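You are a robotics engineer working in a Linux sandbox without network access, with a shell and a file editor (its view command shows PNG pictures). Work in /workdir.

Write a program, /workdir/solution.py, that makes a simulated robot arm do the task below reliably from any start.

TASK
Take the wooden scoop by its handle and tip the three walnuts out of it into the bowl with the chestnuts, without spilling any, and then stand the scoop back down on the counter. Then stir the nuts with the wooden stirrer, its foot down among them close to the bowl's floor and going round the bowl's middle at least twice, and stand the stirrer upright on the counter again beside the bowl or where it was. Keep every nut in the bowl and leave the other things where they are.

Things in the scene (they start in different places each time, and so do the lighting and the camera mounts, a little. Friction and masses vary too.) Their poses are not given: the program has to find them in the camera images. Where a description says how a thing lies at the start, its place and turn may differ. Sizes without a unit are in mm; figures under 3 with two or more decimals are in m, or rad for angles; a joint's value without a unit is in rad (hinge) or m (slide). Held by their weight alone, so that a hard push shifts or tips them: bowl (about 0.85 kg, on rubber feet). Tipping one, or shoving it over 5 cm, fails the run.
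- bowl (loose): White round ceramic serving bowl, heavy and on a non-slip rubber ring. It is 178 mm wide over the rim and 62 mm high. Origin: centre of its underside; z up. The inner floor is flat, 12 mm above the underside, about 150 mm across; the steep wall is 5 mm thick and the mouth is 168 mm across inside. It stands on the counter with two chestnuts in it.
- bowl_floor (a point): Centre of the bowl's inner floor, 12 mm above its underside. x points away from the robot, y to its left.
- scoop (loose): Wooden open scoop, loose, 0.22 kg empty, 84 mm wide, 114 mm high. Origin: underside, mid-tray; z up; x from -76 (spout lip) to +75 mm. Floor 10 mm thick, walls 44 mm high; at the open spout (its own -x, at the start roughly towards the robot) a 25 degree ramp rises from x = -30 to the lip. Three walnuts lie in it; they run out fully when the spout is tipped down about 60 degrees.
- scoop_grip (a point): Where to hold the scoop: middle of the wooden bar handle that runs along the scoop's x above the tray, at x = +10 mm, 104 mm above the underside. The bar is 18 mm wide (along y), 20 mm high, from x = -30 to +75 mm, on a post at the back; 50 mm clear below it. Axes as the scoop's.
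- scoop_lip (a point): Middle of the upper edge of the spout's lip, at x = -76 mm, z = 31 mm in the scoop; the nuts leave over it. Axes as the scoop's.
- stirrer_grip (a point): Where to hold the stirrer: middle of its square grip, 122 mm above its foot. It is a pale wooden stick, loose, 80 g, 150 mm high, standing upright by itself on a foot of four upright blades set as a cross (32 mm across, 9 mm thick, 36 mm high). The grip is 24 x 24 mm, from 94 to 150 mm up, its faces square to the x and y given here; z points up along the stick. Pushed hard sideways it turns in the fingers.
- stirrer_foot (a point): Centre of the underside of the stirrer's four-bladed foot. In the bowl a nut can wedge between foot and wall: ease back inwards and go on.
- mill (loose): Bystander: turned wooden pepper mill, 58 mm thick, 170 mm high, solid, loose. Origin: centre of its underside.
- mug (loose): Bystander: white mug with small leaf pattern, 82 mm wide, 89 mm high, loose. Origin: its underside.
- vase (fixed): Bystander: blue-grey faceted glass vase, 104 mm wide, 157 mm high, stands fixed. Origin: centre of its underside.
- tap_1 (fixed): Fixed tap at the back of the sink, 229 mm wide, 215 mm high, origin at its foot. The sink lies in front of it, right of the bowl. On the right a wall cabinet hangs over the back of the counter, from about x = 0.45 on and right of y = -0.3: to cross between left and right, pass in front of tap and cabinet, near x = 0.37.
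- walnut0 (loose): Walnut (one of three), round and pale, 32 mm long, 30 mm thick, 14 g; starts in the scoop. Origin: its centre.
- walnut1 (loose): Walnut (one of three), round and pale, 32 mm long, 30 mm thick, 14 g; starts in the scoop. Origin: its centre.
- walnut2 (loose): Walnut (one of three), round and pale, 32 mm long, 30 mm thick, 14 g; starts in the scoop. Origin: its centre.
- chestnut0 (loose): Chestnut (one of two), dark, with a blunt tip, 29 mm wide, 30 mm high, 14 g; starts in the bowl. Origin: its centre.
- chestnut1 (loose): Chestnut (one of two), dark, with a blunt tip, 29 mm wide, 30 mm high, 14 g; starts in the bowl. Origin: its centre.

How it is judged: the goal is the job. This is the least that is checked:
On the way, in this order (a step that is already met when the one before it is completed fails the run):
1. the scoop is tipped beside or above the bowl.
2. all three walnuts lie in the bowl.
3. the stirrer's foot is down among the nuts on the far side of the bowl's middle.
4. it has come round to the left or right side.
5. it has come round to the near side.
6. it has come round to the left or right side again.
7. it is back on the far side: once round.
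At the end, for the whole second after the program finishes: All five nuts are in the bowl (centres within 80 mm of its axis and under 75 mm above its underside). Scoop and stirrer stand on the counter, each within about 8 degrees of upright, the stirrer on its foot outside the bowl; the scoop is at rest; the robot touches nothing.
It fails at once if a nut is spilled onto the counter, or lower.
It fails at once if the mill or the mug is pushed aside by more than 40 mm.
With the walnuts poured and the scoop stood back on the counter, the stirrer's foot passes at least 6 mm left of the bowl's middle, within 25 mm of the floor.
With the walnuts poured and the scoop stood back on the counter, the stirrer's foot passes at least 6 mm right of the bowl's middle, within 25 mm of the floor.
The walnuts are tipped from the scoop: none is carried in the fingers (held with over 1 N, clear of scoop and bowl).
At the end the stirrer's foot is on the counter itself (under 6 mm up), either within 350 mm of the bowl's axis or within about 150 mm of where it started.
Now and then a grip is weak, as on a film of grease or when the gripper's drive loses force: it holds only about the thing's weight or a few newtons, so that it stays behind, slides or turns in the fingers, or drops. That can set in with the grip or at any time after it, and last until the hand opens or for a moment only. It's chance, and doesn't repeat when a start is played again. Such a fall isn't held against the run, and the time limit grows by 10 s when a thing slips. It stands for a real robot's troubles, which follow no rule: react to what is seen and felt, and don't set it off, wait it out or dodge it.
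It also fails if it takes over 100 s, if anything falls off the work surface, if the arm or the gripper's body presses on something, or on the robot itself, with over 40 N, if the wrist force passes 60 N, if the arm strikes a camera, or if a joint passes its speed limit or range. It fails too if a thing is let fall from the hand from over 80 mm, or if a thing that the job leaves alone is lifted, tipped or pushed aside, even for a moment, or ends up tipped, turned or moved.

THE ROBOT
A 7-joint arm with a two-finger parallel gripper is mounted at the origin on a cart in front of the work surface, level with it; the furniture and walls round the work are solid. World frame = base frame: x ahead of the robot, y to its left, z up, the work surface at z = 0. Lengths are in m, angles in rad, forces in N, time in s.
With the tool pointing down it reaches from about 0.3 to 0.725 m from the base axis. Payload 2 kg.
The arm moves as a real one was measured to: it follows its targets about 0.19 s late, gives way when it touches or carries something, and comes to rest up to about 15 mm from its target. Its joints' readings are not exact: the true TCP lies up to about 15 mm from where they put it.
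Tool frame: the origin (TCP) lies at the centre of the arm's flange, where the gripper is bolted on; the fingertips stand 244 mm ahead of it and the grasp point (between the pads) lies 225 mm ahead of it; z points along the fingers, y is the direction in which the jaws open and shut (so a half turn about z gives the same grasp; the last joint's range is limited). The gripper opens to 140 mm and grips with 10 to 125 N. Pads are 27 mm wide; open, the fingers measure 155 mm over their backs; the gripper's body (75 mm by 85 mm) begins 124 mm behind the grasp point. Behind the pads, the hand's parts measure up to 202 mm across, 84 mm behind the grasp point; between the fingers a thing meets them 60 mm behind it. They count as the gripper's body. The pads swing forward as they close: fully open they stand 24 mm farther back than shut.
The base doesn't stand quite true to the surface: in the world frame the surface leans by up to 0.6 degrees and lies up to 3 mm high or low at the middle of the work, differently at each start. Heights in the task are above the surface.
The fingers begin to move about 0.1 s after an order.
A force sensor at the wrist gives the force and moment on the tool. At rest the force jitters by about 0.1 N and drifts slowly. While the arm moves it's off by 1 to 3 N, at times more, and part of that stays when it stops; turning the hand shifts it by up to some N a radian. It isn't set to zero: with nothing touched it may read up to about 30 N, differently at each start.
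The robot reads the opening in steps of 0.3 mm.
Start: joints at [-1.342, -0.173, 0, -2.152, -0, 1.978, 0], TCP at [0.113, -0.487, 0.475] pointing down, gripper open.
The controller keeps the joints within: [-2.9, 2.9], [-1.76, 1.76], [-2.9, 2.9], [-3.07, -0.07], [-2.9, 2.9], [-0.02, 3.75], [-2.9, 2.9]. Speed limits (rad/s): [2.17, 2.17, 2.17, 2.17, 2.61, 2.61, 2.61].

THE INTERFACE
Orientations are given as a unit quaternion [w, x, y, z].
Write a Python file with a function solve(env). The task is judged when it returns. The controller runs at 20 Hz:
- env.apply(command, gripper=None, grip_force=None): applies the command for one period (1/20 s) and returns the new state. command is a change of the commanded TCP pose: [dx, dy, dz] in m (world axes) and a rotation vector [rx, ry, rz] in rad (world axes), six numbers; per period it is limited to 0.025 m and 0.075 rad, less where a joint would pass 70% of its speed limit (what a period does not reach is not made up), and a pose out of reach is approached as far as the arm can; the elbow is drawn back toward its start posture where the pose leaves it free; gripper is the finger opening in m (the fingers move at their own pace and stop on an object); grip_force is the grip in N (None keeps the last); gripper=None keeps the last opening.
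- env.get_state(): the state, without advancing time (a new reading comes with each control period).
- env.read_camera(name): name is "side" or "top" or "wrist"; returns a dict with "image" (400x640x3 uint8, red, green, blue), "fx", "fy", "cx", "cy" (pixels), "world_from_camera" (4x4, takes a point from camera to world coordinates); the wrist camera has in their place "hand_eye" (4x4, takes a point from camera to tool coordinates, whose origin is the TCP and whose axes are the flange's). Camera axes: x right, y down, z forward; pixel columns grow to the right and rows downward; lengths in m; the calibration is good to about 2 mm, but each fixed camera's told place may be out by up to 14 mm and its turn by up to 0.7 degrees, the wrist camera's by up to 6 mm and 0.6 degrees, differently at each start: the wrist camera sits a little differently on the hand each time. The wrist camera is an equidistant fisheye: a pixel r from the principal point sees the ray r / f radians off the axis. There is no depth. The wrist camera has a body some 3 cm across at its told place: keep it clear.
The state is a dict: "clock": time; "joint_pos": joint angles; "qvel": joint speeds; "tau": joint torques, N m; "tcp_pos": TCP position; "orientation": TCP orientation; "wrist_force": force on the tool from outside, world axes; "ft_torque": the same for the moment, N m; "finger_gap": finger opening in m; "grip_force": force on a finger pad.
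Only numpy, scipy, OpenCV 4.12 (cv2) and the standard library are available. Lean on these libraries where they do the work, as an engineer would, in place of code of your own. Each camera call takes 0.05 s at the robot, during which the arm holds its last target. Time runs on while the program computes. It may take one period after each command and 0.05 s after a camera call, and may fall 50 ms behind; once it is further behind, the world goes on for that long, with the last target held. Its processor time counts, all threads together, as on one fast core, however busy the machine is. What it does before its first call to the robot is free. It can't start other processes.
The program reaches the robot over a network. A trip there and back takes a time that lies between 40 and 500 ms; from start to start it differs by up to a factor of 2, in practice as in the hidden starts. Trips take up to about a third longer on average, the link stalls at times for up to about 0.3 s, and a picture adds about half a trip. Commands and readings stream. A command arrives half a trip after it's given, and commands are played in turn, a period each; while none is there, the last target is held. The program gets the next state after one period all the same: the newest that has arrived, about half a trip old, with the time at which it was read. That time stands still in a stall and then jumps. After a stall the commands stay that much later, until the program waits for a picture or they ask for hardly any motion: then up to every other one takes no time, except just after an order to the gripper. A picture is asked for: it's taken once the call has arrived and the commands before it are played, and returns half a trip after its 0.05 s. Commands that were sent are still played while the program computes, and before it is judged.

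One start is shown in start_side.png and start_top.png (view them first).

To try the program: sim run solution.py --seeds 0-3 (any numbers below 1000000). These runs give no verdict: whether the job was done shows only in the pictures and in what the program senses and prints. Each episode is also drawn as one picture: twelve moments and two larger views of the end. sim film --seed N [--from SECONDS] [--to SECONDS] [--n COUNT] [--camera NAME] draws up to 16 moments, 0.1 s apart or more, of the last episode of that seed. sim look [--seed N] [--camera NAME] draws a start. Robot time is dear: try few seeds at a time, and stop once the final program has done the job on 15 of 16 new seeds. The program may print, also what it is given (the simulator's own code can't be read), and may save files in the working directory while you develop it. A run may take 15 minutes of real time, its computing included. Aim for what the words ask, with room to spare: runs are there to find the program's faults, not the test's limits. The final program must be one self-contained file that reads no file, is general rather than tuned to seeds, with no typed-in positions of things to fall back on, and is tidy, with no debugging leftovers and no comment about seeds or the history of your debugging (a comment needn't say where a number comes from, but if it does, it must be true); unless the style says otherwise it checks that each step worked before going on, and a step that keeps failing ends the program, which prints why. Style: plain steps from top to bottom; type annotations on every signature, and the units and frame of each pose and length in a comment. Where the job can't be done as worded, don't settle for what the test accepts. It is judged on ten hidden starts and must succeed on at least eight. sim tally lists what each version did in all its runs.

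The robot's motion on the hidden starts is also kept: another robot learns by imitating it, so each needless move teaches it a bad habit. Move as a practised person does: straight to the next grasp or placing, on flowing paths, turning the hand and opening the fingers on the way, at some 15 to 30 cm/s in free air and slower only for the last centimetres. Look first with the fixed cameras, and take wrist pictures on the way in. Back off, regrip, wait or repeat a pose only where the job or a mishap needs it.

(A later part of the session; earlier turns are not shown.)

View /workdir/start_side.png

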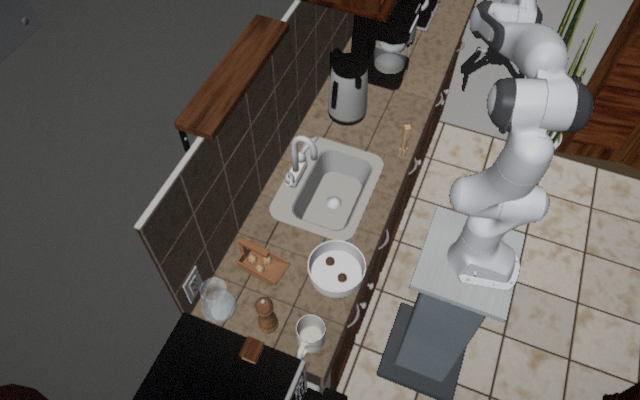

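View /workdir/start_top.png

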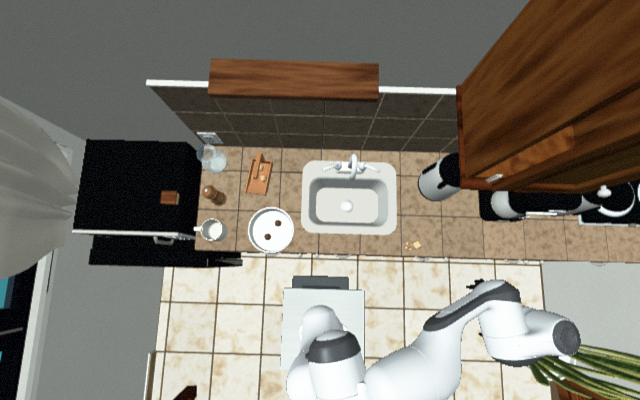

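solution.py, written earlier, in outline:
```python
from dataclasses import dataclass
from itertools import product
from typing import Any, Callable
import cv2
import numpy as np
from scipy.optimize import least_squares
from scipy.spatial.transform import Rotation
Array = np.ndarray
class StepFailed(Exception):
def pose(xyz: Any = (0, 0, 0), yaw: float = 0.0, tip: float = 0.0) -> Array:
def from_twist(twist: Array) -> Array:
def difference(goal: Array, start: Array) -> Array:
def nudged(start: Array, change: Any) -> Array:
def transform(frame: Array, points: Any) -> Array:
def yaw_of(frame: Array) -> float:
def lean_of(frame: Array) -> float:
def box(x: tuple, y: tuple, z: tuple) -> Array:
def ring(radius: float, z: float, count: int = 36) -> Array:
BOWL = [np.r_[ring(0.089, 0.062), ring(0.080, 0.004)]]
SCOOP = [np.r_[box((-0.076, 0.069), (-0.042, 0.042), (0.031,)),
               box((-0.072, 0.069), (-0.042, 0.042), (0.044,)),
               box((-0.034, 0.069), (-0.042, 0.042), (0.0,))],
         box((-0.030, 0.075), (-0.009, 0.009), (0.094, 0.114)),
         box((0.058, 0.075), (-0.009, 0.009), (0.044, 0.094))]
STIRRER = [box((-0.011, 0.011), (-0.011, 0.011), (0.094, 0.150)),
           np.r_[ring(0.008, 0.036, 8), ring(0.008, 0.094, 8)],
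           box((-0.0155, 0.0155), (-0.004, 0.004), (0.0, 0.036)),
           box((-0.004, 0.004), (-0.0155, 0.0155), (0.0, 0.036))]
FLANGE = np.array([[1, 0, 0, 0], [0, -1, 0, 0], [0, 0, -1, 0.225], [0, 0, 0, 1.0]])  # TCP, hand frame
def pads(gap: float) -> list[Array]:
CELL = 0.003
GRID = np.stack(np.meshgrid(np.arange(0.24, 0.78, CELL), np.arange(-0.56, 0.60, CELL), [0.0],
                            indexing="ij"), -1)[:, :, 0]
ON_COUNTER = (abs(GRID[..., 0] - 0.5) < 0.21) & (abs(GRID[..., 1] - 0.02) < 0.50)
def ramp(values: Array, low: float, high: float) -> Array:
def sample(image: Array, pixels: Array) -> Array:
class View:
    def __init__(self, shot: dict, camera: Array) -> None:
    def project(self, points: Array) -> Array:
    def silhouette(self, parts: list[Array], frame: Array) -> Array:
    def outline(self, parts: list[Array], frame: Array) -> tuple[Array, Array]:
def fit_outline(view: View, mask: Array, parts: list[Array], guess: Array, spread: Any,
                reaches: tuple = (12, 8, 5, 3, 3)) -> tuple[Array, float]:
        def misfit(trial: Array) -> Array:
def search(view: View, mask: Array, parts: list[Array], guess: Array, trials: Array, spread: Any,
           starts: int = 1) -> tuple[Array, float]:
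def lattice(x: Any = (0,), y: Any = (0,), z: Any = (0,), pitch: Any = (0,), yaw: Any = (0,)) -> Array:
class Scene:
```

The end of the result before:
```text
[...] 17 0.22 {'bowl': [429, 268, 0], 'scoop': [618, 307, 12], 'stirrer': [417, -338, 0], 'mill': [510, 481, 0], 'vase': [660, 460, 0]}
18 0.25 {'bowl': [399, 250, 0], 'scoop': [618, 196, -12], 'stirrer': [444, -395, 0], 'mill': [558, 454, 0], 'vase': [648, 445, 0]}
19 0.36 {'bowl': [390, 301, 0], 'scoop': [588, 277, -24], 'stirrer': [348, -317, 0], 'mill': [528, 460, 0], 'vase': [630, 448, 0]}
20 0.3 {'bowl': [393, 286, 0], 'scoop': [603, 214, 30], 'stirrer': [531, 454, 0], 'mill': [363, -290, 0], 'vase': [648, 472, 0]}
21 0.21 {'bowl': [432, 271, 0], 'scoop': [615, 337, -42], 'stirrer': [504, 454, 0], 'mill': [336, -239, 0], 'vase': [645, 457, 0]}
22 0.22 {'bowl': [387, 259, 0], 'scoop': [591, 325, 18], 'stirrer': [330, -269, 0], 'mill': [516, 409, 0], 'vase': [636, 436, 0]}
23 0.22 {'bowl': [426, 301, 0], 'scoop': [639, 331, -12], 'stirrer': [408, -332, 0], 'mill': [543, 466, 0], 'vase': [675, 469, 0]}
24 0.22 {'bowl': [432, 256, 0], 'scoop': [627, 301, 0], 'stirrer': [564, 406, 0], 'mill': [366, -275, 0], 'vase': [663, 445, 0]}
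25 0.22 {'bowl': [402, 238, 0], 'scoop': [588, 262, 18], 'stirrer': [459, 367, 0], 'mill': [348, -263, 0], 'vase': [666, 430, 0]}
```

```bash
cd /workdir; sim run dev.py --seeds 6-7
```

```text
seed 6: ran (38.98 s, 0.49 s of it while the program computed)
  peaks (forces smoothed over 0.04 s; joint_speed as a share of its limit): {'wrist_N': 4.73, 'joint_speed': 0.48}
  printed:
    data/r72830.pkl
    {'bowl': [384.0, 256.0, 0.0, 0.0], 'scoop': [606.0, 262.0, 0.0, -18.0], 'stirrer': [522.0, 472.0, 0.0, 0.0], 'mill': [339.0, -311.0, 0.0, 0.0], 'vase': [618.0, 421.0, 0.0, 0.0]}
     mount [-1.6, -2.5, -5.7, -0.4, -0.3, 0.2]
     scoop [620.0, 263.6, 3.1, -17.9, -0.2, -0.0] 0.9479166666666666
     bowl [395.1, 258.2, -0.2, 0.0, -0.1, -0.0] 1.0
     stirrer [537.8, 475.2, 0.2, -6.4, -0.6, -0.0] 0.810126582278481
     close err [ 1.7  1.4 -0.9 11.1 -8.   4.6] [ 3.8  7.   0.9 13.3 -2.3  8.9]
     closed 7.0667 0.016116 59.14296269416809
     in hand 8.9 [12.9, -0.7, 104.9, -0.0, -10.7, 0.3] 0.9349593495934959
     bowl [389.2, 255.1, 3.7, 0.0, -0.0, -0.0] 0.6415094339622641
     in hand 11.71 [15.7, -0.6, 102.7, 0.2, -8.9, -0.0] 0.9741379310344828
     in hand 15.03 [14.5, -0.1, 103.3, 0.2, -10.4, -0.1] 1.0
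     down True [0.5 2.8 0.8 1.2 6.5 5.7] [  0.  -0. -12.   0.   0.  -0.] [-0.7 -1.3  4.2]
     scoop [621.4, 268.6, 1.6, -17.2, -0.1, 0.2] 0.9166666666666666
     stirrer [545.6, 475.9, -3.7, -14.5, -0.3, 0.2] 0.9411764705882353
     close err [ 0.9  0.7 -2.1  2.  -2.6 -5.2] [  5.9   7.9   1.8   5.2 -24.9  -4.4]
     closed 21.4583 0.023067999999999998 58.32110524177551
     in hand 24.18 [3.1, -0.2, 123.2, 0.1, -20.3, 0.2] 0.7666666666666667
     bowl [392.3, 262.7, 9.1, 0.0, -0.0, 0.2] 0.9304347826086956
     spot [-0.02586863 -0.01071514  0.        ] 0.0
      stir 0 20 48 [-0.1  0.3 -1.3] 30
      stir 8 28 37 [-0.3 -0.1  0.8] 31
      stir 16 33 23 [-0.6 -0.2 -1.2] 31
      stir 24 30 24 [-0.7 -0.9 -0.2] 31
      stir 32 26 24 [-0.4 -0.8 -0.3] 31
      stir 40 31 20 [ 0.2 -0.8 -1. ] 31
      stir 48 32 15 [-0.4  0.5  0.2] 31
      stir 56 18 18 [ 0.8 -0.1 -0.2] 31
      stir 64 34 22 [-0.   0.2  0.4] 31
      stir 72 29 25 [ 0.7 -0.4 -0.3] 31
      stir 80 30 20 [-0.   0.1 -1.6] 31
      stir 88 28 14 [-0.9  0.1 -0.1] 31
      stir 96 21 18 [-0.7  0.4 -1. ] 31
      stir 104 33 23 [-0.8 -0.4 -1.5] 31
     in hand 31.66 [2.8, -0.7, 123.3, 0.0, -15.7, 0.5] 0.7884615384615384
     in hand 33.98 [5.1, -0.6, 123.1, 0.1, -15.4, 0.2] 0.8813559322033898
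     down False [ 1.8 -1.1 -0.8 -6.9 -3.1  2.8] [  0.   0. -12.  -0.  -0.   0.] [-0.6 -0.4  2.6]
     stirrer [545.2, 472.7, -5.4, -16.0, -0.5, 0.6] 0.803030303030303
    done 37.5583
seed 7: ran (44.01 s, 0.64 s of it while the program computed)
  peaks (forces smoothed over 0.04 s; joint_speed as a share of its limit): {'wrist_N': 4.76, 'joint_speed': 0.5}
  printed:
    data/r39105.pkl
    {'bowl': [399.0, 262.0, 0.0, 0.0], 'scoop': [606.0, 196.0, 0.0, 6.0], 'stirrer': [423.0, -341.0, 0.0, 0.0], 'mill': [483.0, 418.0, 0.0, 0.0], 'vase': [636.0, 391.0, 0.0, 0.0]}
     mount [-1.6, 0.4, -2.9, -0.4, -0.2, 0.2]
     stirrer [411.9, -355.3, -1.6, 18.8, -0.1, -0.4] 0.9803921568627451
     scoop [618.5, 195.6, 5.9, 6.1, -0.3, 0.1] 0.974025974025974
     bowl [411.1, 258.7, 1.5, -0.0, -0.1, -0.0] 1.0
     close err [ 2.   0.1  0.9 -2.3 -7.  -3.3] [  6.7   3.4   0.5  -1.4 -14.1  -8.3]
     closed 6.6167 0.016116 50.304744243621826
     in hand 8.62 [14.7, -0.8, 106.0, 0.1, -8.8, 0.0] 0.8629032258064516
     bowl [409.2, 260.4, 2.1, -0.0, 0.0, -0.0] 0.7181818181818181
     in hand 11.66 [15.4, -0.7, 105.0, 0.0, -8.7, -0.3] 0.9908256880733946
     in hand 15.03 [14.4, -0.7, 104.8, 0.1, -10.2, -0.0] 0.9722222222222222
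     down True [ -0.1   1.2  -0.3 -15.3  -2.5  -8.9] [  0.   0. -12.   0.  -0.   0.] [-1.8 -1.1  5. ]
     scoop [620.5, 197.5, 3.7, 5.2, -0.2, 0.1] 0.9482758620689655
     stirrer [420.3, -350.7, -1.2, 15.2, -0.3, -0.1] 0.8939393939393939
     close err [ 2.5  2.2 -4.  -2.5 -8.1 -1.6] [  0.6  -4.5   0.2 -10.9 -16.5  -4.1]
     closed 23.1417 0.022751999999999998 58.76278817653656
     in hand 27.48 [-4.1, -0.1, 131.8, 0.2, -19.3, -0.3] 0.8181818181818182
     bowl [408.2, 260.3, 9.6, 0.0, -0.1, 0.1] 0.9375
     spot [-0.02586863  0.01071514  0.        ] 0.0
      stir 0 18 54 [-0.   0.1  0.7] 30
      stir 8 29 44 [-0.2  1.   1. ] 31
      stir 16 29 21 [-0.9 -0.6 -0.1] 31
      stir 24 28 20 [-0.5  0.3  0.7] 31
      stir 32 30 23 [ 0.1 -0.2  0.3] 31
      stir 40 27 21 [ 0.9 -0.9  0.4] 31
      stir 48 37 17 [0.7 0.8 0.4] 31
      stir 56 25 15 [-0.3  0.4 -1.2] 31
      stir 64 21 19 [ 0.1 -0.6  0.2] 31
      stir 72 28 25 [-0.4 -0.7  0.6] 31
      stir 80 28 22 [-0.2  1.  -0.5] 31
      stir 88 37 17 [ 0.  2. -1.] 31
      stir 96 22 16 [-0.6  1.2  0.1] 31
      stir 104 27 20 [ 1.  -0.7 -0.9] 31
     in hand 34.91 [-6.3, 0.2, 133.9, 0.1, -19.8, -0.6] 0.7843137254901961
     in hand 38.86 [-2.3, -0.1, 130.9, -0.0, -19.7, -0.8] 0.9464285714285714
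     down False [-0.5  0.2 -5.2  4.1  5.2  2.3] [  0.   0. -12.   0.   0.   0.] [-0.1 -0.  -0.6]
     stirrer [417.3, -352.0, -2.8, 15.5, -0.4, -0.1] 0.9402985074626866
    done 42.5667
seed 6 drawn, picture: /workdir/pics/film_7_6.png
seed 7 drawn, picture: /workdir/pics/film_7_7.png
2 run
```

View /workdir/pics/film_7_7.png

```bash
cd /workdir; cat > show.py <<'E'
import sys,pickle,cv2,numpy as np
ims=[]
for f in sys.argv[1:]:
    log,pics=pickle.load(open(f'data/{f}.pkl','rb'))
    for p in pics[2:]:
        im=cv2.resize(p['image'][:,80:560],(384,320),interpolation=cv2.INTER_AREA); cv2.putText(im,f"{p['state']['clock']:.1f}",(5,20),0,.6,(255,255,0),2); ims.append(im)
while len(ims)%5: ims.append(ims[0]*0)
cv2.imwrite('v.png',np.vstack([np.hstack(ims[i:i+5]) for i in range(0,len(ims),5)])[...,::-1])
E
python3 show.py r72830 r39105
```

View /workdir/v.png

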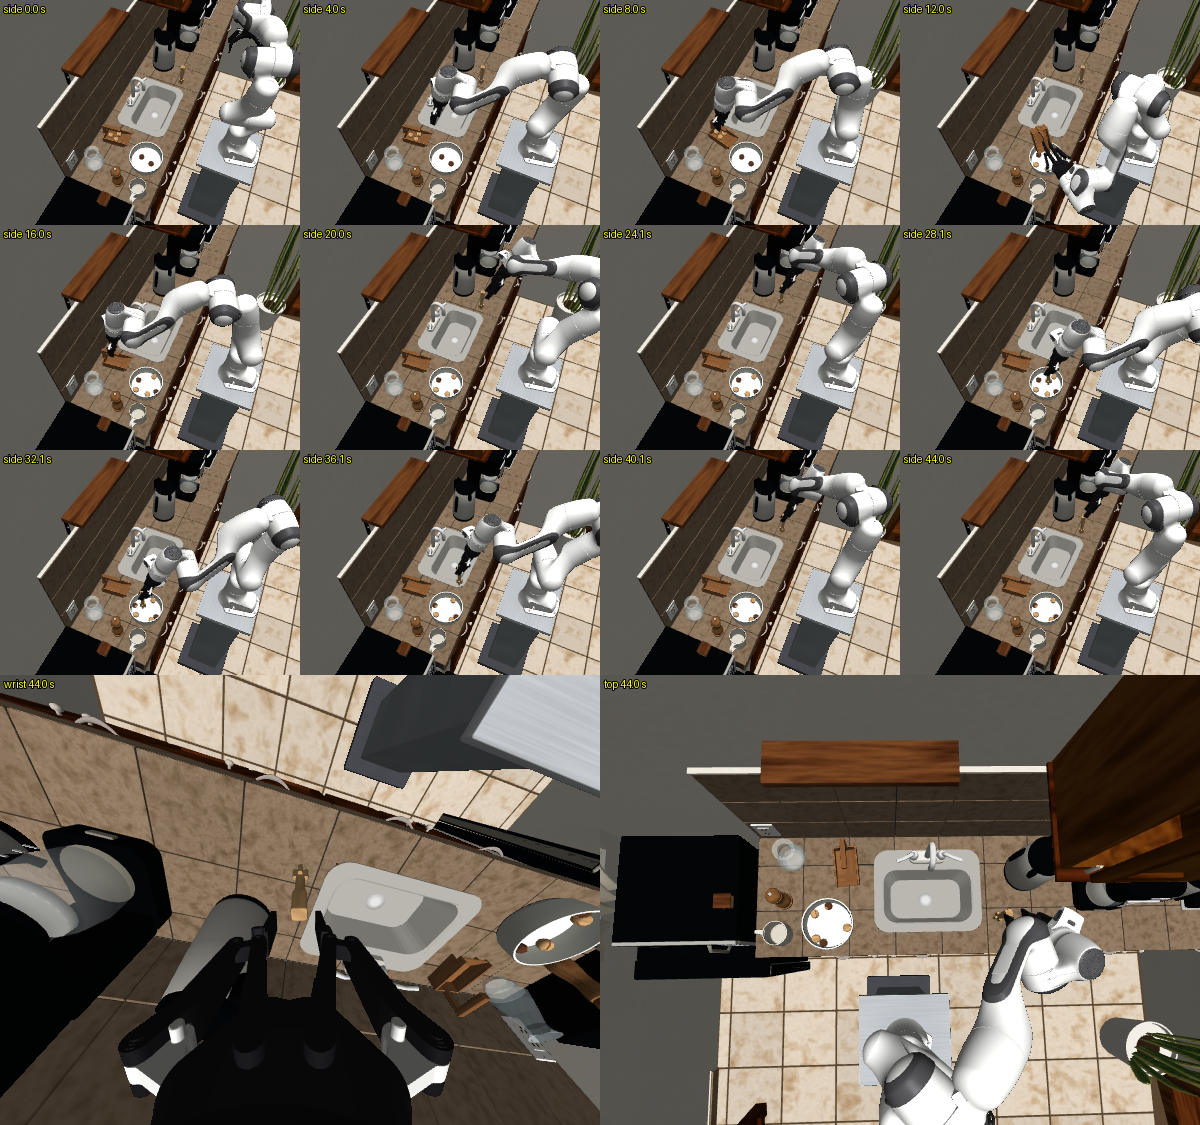

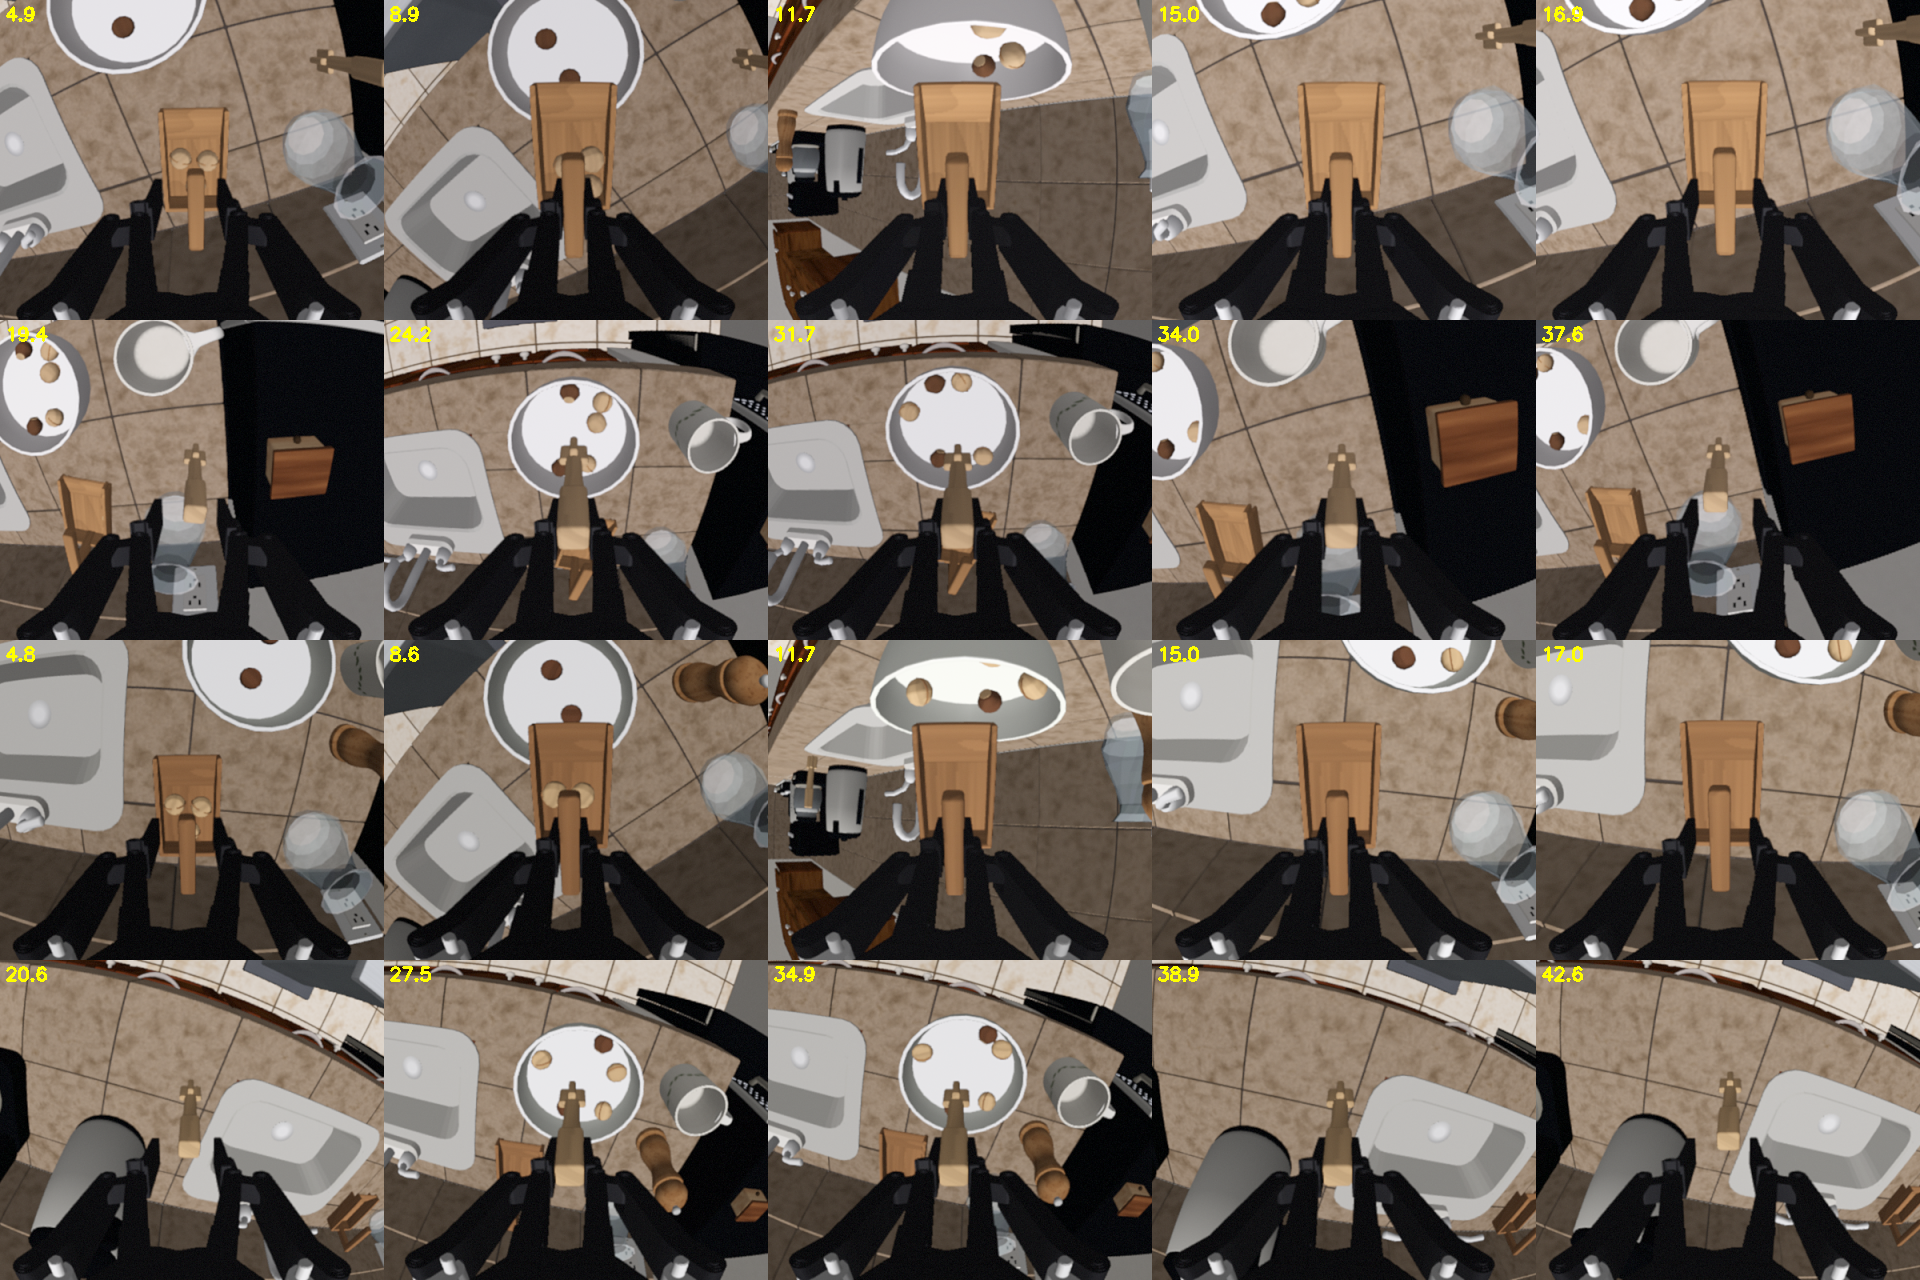

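```bash
cd /workdir; cat > rep.py <<'E'
import pickle,numpy as np
import solution as S
from solution import *
np.set_printoptions(suppress=True,precision=1,linewidth=200)
def D(T): return np.r_[T[:3,3]*1e3, np.degrees(Rotation.from_matrix(T[:3,:3]).as_euler('ZYX'))].round(1)
class Fake:
    def __init__(s,p): s.p=p
    def get_state(s): return s.p['state']
    def read_camera(s,n): return s.p
def load(f):
    log,pics=pickle.load(open(f'data/{f}.pkl','rb')); e=Fake(pics[1]); a=Arm(e); a.calibrate(); V=[]
    for p in pics:
        e.p=p; V.append(a.look() if p['name']=='wrist' else View(p,p['world_from_camera']))
    return log,pics,V
E
python3 - <<'E'
from rep import *
for f,b in (('r72830',(.395,.258,0)),('r39105',(.411,.259,0))):
    log,pics,V=load(f)
    for r,z in ((.080,.004),(.083,.004),(.085,.004),(.083,.0),(.076,0)):
        B=[np.r_[ring(0.089, 0.062), ring(r, z)]]
        print(r,z,[ (D(T)[:3].tolist(),round(q,2)) for T,q in (fit_outline(V[i],V[i].pale,B,pose(b),(.03,.03,.008,.005,.005,.001)) for i in (2,7,8,9))])
    t=np.array([s['clock'] for _,_,s in log]); F=np.array([s['wrist_force'] for _,_,s in log]); g=np.array([s['grip_force'] for _,_,s in log]); gap=np.array([s['finger_gap'] for _,_,s in log])
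    for i in range(0,len(t),10): print(round(t[i],1),F[i]-F[0],round(g[i]),round(gap[i]*1e3,1),round(log[i][2]['joint_pos'][6],2),end=' | ')
    print()
E
```

```text
0.08 0.004 [([395.1, 258.2, -0.2], 1.0), ([395.9, 263.6, 3.8], 0.82), ([392.3, 262.7, 9.1], 0.93), ([392.3, 260.4, 14.0], 0.93)]
0.083 0.004 [([395.1, 258.2, -0.2], 1.0), ([396.9, 259.6, 0.7], 0.81), ([393.9, 262.7, 8.2], 0.94), ([393.2, 260.4, 13.4], 0.94)]
0.085 0.004 [([395.1, 258.2, -0.2], 1.0), ([397.6, 256.7, -1.5], 0.82), ([394.9, 262.6, 7.5], 0.86), ([394.0, 260.3, 12.8], 0.86)]
0.083 0.0 [([395.1, 258.2, -0.2], 1.0), ([397.5, 257.5, -0.9], 0.8), ([394.3, 262.6, 7.9], 0.94), ([393.5, 260.3, 13.2], 0.94)]
0.076 0 [([395.1, 258.2, -0.2], 1.0), ([395.2, 266.5, 6.0], 0.72), ([392.9, 262.7, 8.7], 0.82), ([392.6, 260.4, 13.7], 0.89)]
0.7 [0. 0. 0.] 0 140.0 0.0 | 1.0 [-0.8  0.2 -0.7] 0 105.2 0.0 | 1.6 [-2.2 -0.6 -0.3] 0 49.9 -0.0 | 2.2 [-0.9  0.9 -0.3] 0 49.9 0.03 | 2.6 [-1.6 -1.1  1.9] 0 49.9 0.16 | 3.1 [-1.   3.3  0.6] 0 49.9 0.37 | 3.6 [-3.1 -0.7 -0.7] 0 49.9 0.64 | 4.2 [-0.9  1.3 -1.4] 0 49.9 0.99 | 5.2 [-2.2 -0.5 -0.5] 0 49.9 1.05 | 5.7 [-2.1 -0.2  1.2] 0 49.9 1.04 | 6.2 [-1.8 -0.2 -1. ] 0 49.9 1.02 | 6.7 [-2.1 -0.3 -0.6] 0 49.9 1.0 | 7.2 [-2.8 -0.8  1. ] 59 16.1 0.97 | 7.7 [-1.6 -0.4 -5. ] 58 16.1 0.95 | 8.2 [-0.3  0.5 -1. ] 58 16.1 0.96 | 8.7 [-2.5 -1.  -2.5] 58 16.1 1.2 | 9.4 [ 0.7 -1.5 -4.1] 58 16.1 1.31 | 9.9 [-2.   0.8 -3.7] 58 16.1 1.71 | 10.4 [-2.5 -0.7 -4.3] 59 16.1 2.06 | 10.9 [ 0.  -1.9 -3.1] 59 16.1 2.35 | 11.4 [-1.4 -0.4 -4.3] 59 16.1 2.64 | 12.2 [-1.6 -1.5 -4.3] 59 16.1 2.64 | 12.7 [-3.8  0.1 -3.9] 59 16.1 2.35 | 13.2 [-0.9  0.1 -3.9] 59 16.1 1.83 | 13.7 [-2.3 -2.2 -3.5] 58 16.1 1.25 | 14.2 [-1.4  0.4 -0.9] 58 16.1 0.92 | 15.1 [-1.6 -0.2 -2.8] 58 16.1 0.8 | 15.6 [-1.9 -0.3 -3.3] 58 16.1 0.8 | 16.1 [-2.4 -0.1 -1.8] 58 16.1 0.8 | 16.6 [-1.8 -0.8 -0.7] 0 30.0 0.8 | 17.4 [-2.7 -0.2 -0.5] 0 49.9 0.8 | 17.8 [-1.6 -1.1  0.6] 0 49.9 0.81 | 18.4 [-3.7 -1.  -0.8] 0 49.9 0.97 | 18.9 [-3.4 -0.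  -0.6] 0 49.9 1.14 | 19.7 [-2.1 -0.5 -0. ] 0 49.9 1.18 | 20.2 [-1.7  0.5  0.9] 0 49.9 1.26 | 20.7 [-2.4 -0.6 -0.1] 0 49.9 1.3 | 21.2 [-2.3 -0.6 -0.7] 0 49.9 1.31 | 21.7 [-2.  -0.3 -0. ] 27 23.7 1.31 | 22.2 [-2.1 -0.  -1.7] 23 23.7 1.31 | 22.7 [-2.9  2.2 -1.3] 23 23.7 1.26 | 23.2 [-2.4 -1.6 -1.3] 23 23.7 1.17 | 23.7 [-3.4 -2.3 -0.9] 23 23.7 1.05 | 24.5 [-2.  -0.9 -0.9] 23 23.7 1.0 | 25.0 [-2.9 -1.  -2. ] 23 23.7 1.0 | 25.5 [-1.3 -1.  -2. ] 23 23.7 1.0 | 26.0 [-2.9 -1.7 -1.2] 23 23.7 0.97 | 26.5 [-1.7 -1.1 -1.2] 23 23.7 0.95 | 27.0 [-2.2 -0.4 -0.9] 23 23.7 1.03 | 27.5 [-3.6  0.2 -1.8] 23 23.7 1.06 | 28.0 [-1.3 -1.6 -2.1] 23 23.7 0.96 | 28.5 [-2.6 -0.8 -0.4] 23 23.7 0.94 | 29.0 [-2.4  0.5 -1.9] 23 23.7 1.02 | 29.5 [-3.2 -0.3  0.5] 23 23.7 1.03 | 30.0 [-1.9 -1.4 -2. ] 23 23.7 0.93 | 30.5 [-2.4 -1.6 -0.7] 23 23.7 0.92 | 31.0 [-1.6 -0.3 -1.8] 23 23.7 0.96 | 31.8 [-2.6 -0.6 -1.7] 23 23.7 0.9 | 32.3 [-3.4 -2.8  0.2] 23 23.7 0.92 | 32.8 [-1.2  0.8 -3.9] 23 23.7 1.06 | 33.3 [-2.2  1.1  0.5] 23 23.7 1.16 | 34.0 [-2.1 -0.  -1.2] 23 23.7 1.21 | 34.5 [-1.6 -0.1 -1.6] 23 23.7 1.21 | 35.0 [-2.2 -0.4 -0.7] 23 23.7 1.21 | 35.5 [-2.3 -0.4  1.3] 25 23.7 1.21 | 36.0 [-2.  -0.2 -0.2] 0 49.9 1.21 | 36.4 [-2.  -0.5 -1.3] 0 49.9 1.21 | 37.0 [-1.3 -0.5  0.3] 0 49.9 1.21 | 
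0.08 0.004 [([411.1, 258.7, 1.5], 1.0), ([401.2, 241.2, 0.9], 0.87), ([408.2, 260.3, 9.6], 0.94), ([408.3, 261.4, 16.1], 0.94)]
0.083 0.004 [([411.1, 258.7, 1.5], 1.0), ([402.9, 248.6, -1.7], 0.85), ([410.1, 260.9, 8.4], 0.95), ([409.7, 261.8, 15.1], 0.94)]
0.085 0.004 [([411.1, 258.7, 1.5], 1.0), ([404.2, 254.0, -3.7], 0.84), ([411.3, 261.2, 7.6], 0.91), ([410.5, 262.0, 14.4], 0.86)]
0.083 0.0 [([411.1, 258.7, 1.5], 1.0), ([404.7, 258.0, -4.1], 0.87), ([410.5, 261.0, 8.2], 0.95), ([409.9, 261.9, 14.9], 0.94)]
0.076 0 [([411.1, 258.7, 1.5], 1.0), ([401.2, 241.6, 1.2], 0.78), ([408.6, 260.5, 9.2], 0.77), ([408.6, 261.5, 15.8], 0.9)]
0.9 [0. 0. 0.] 0 140.0 0.0 | 1.3 [-0.4 -0.4 -0.1] 0 84.4 0.0 | 1.9 [-2.1 -1.4 -0.4] 0 49.9 0.0 | 2.4 [ 0.5  2.4 -1.7] 0 49.9 0.03 | 2.9 [-0.3  0.7 -1.6] 0 49.9 0.09 | 3.4 [-0.7  0.4  1.6] 0 49.9 0.14 | 3.9 [-1.8  0.5  0.6] 0 49.9 0.21 | 4.4 [ 0.2  1.7 -0.2] 0 49.9 0.32 | 5.3 [-1.7 -0.  -0.1] 0 49.9 0.32 | 5.8 [-2.3  0.5 -0.2] 0 49.9 0.34 | 6.3 [-2.   0.3  0.1] 0 49.9 0.34 | 6.8 [-2.1  0.4  1.7] 60 15.8 0.34 | 7.3 [-0.4  0.8 -3.6] 60 15.8 0.34 | 7.8 [ 0.5  0.7 -3. ] 60 15.8 0.49 | 8.3 [-0.  -0.5 -3.3] 60 15.8 1.04 | 9.1 [-0.   0.8 -3.8] 60 15.8 1.29 | 9.6 [-0.9  2.5 -3.5] 60 15.8 1.62 | 10.1 [-1.5  1.  -4.3] 60 15.8 1.96 | 10.6 [-1.   0.8 -2. ] 60 15.8 2.31 | 11.1 [-1.3  1.7 -5.2] 60 15.8 2.59 | 12.1 [-0.9  0.9 -4.4] 60 15.8 2.6 | 12.6 [-0.7  0.1 -5.1] 60 15.8 2.37 | 13.1 [-0.6  0.1 -1.8] 60 15.8 1.85 | 13.6 [-0.4 -1.4 -3.1] 60 15.8 1.24 | 14.1 [-2.1  0.3 -3. ] 60 15.8 0.71 | 14.6 [-0.6  1.1 -2.4] 60 15.8 0.27 | 15.4 [-1.2  0.2 -2.5] 60 15.8 0.25 | 15.9 [-1.5  1.  -2.4] 60 15.8 0.25 | 16.4 [-1.8  0.3  0.1] 60 15.8 0.25 | 17.2 [-1.3 -0.2 -0.6] 0 49.9 0.25 | 17.7 [-0.4  0.2 -1.1] 0 49.9 0.25 | 18.2 [-2.3  1.6 -0.5] 0 49.9 0.25 | 18.7 [-0.2  2.7 -1.5] 0 49.9 0.22 | 19.2 [ 0.7 -1.  -1.1] 0 49.9 -0.3 | 19.6 [-2.  -0.2 -0.4] 0 49.9 -0.79 | 20.2 [-1.9  2.1  1.2] 0 49.9 -1.12 | 21.0 [-2.   0.4 -0. ] 0 49.9 -1.27 | 21.5 [-2.4  0.2  1. ] 0 49.9 -1.32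 | 22.0 [-2.2  0.5 -0.6] 0 49.9 -1.43 | 22.4 [-1.3  0.2 -0.4] 0 49.9 -1.46 | 23.0 [-2.  -0.2  0. ] 0 49.9 -1.47 | 23.5 [-2.   0.6  0. ] 58 22.8 -1.47 | 24.0 [-1.7  0.5 -3.3] 58 22.8 -1.45 | 24.5 [-1.8 -1.9  0.1] 58 22.8 -1.27 | 25.0 [-2.3  1.3 -1.3] 58 22.8 -1.09 | 25.5 [-0.7 -0.9 -2.1] 58 22.8 -0.85 | 26.0 [-1.8  0.5 -1.5] 58 22.8 -0.58 | 26.5 [-1.4  0.9 -1.8] 58 22.8 -0.32 | 27.0 [-2.1 -0.1 -2.1] 58 22.8 -0.04 | 27.8 [-1.8 -0.  -1.3] 58 22.8 0.08 | 28.2 [-2.5  1.5 -1.3] 58 22.8 0.17 | 28.8 [-1.6  0.6 -1.6] 58 22.8 0.25 | 29.3 [-1.4  0.4 -0.9] 58 22.8 0.26 | 29.8 [-1.7 -0.1 -1.1] 58 22.8 0.23 | 30.3 [-0.9  0.6 -0.3] 58 22.8 0.34 | 30.8 [-2.4  0.9 -1.3] 58 22.8 0.42 | 31.3 [-2.3 -0.1 -1.2] 58 22.8 0.39 | 31.8 [-2.1 -0.6 -0.8] 58 22.8 0.34 | 32.3 [-1.   0.7 -2.5] 58 22.8 0.41 | 32.8 [-2.4  0.6 -1.5] 58 22.8 0.49 | 33.3 [-1.9 -1.  -1.5] 58 22.8 0.44 | 33.8 [-2.  -0.1 -1. ] 58 22.8 0.39 | 34.3 [-1.5 -0.1 -1.4] 58 22.8 0.4 | 35.0 [-1.7  0.3 -1.3] 58 22.8 0.42 | 35.6 [-2.4  1.7 -1.5] 58 22.8 0.39 | 36.1 [-3.   1.3 -3.2] 58 22.8 0.16 | 36.6 [-2.6 -0.7 -0.6] 58 22.8 -0.09 | 37.1 [-0.6 -1.5 -1.6] 58 22.8 -0.37 | 37.6 [-3.1  0.  -2.4] 58 22.8 -0.64 | 38.0 [-2.7 -1.3 -0. ] 58 22.8 -0.93 | 38.6 [-0.4  0.3 -1.7] 58 22.8 -1.2 | 39.3 [-1.8  0.4 -0.8] 58 22.8 -1.32 | 39.8 [-1.7 -0.2 -0.6] 58 22.8 -1.37 | 40.3 [-2.3 -0.2 -1.4] 58 22.8 -1.42 | 40.8 [-1.8  0.5  0.3] 59 22.8 -1.45 | 41.3 [-1.7  0.2 -0.2] 0 49.9 -1.45 | 41.8 [ 0.3 -0.4 -1.4] 0 49.9 -1.42 |
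```

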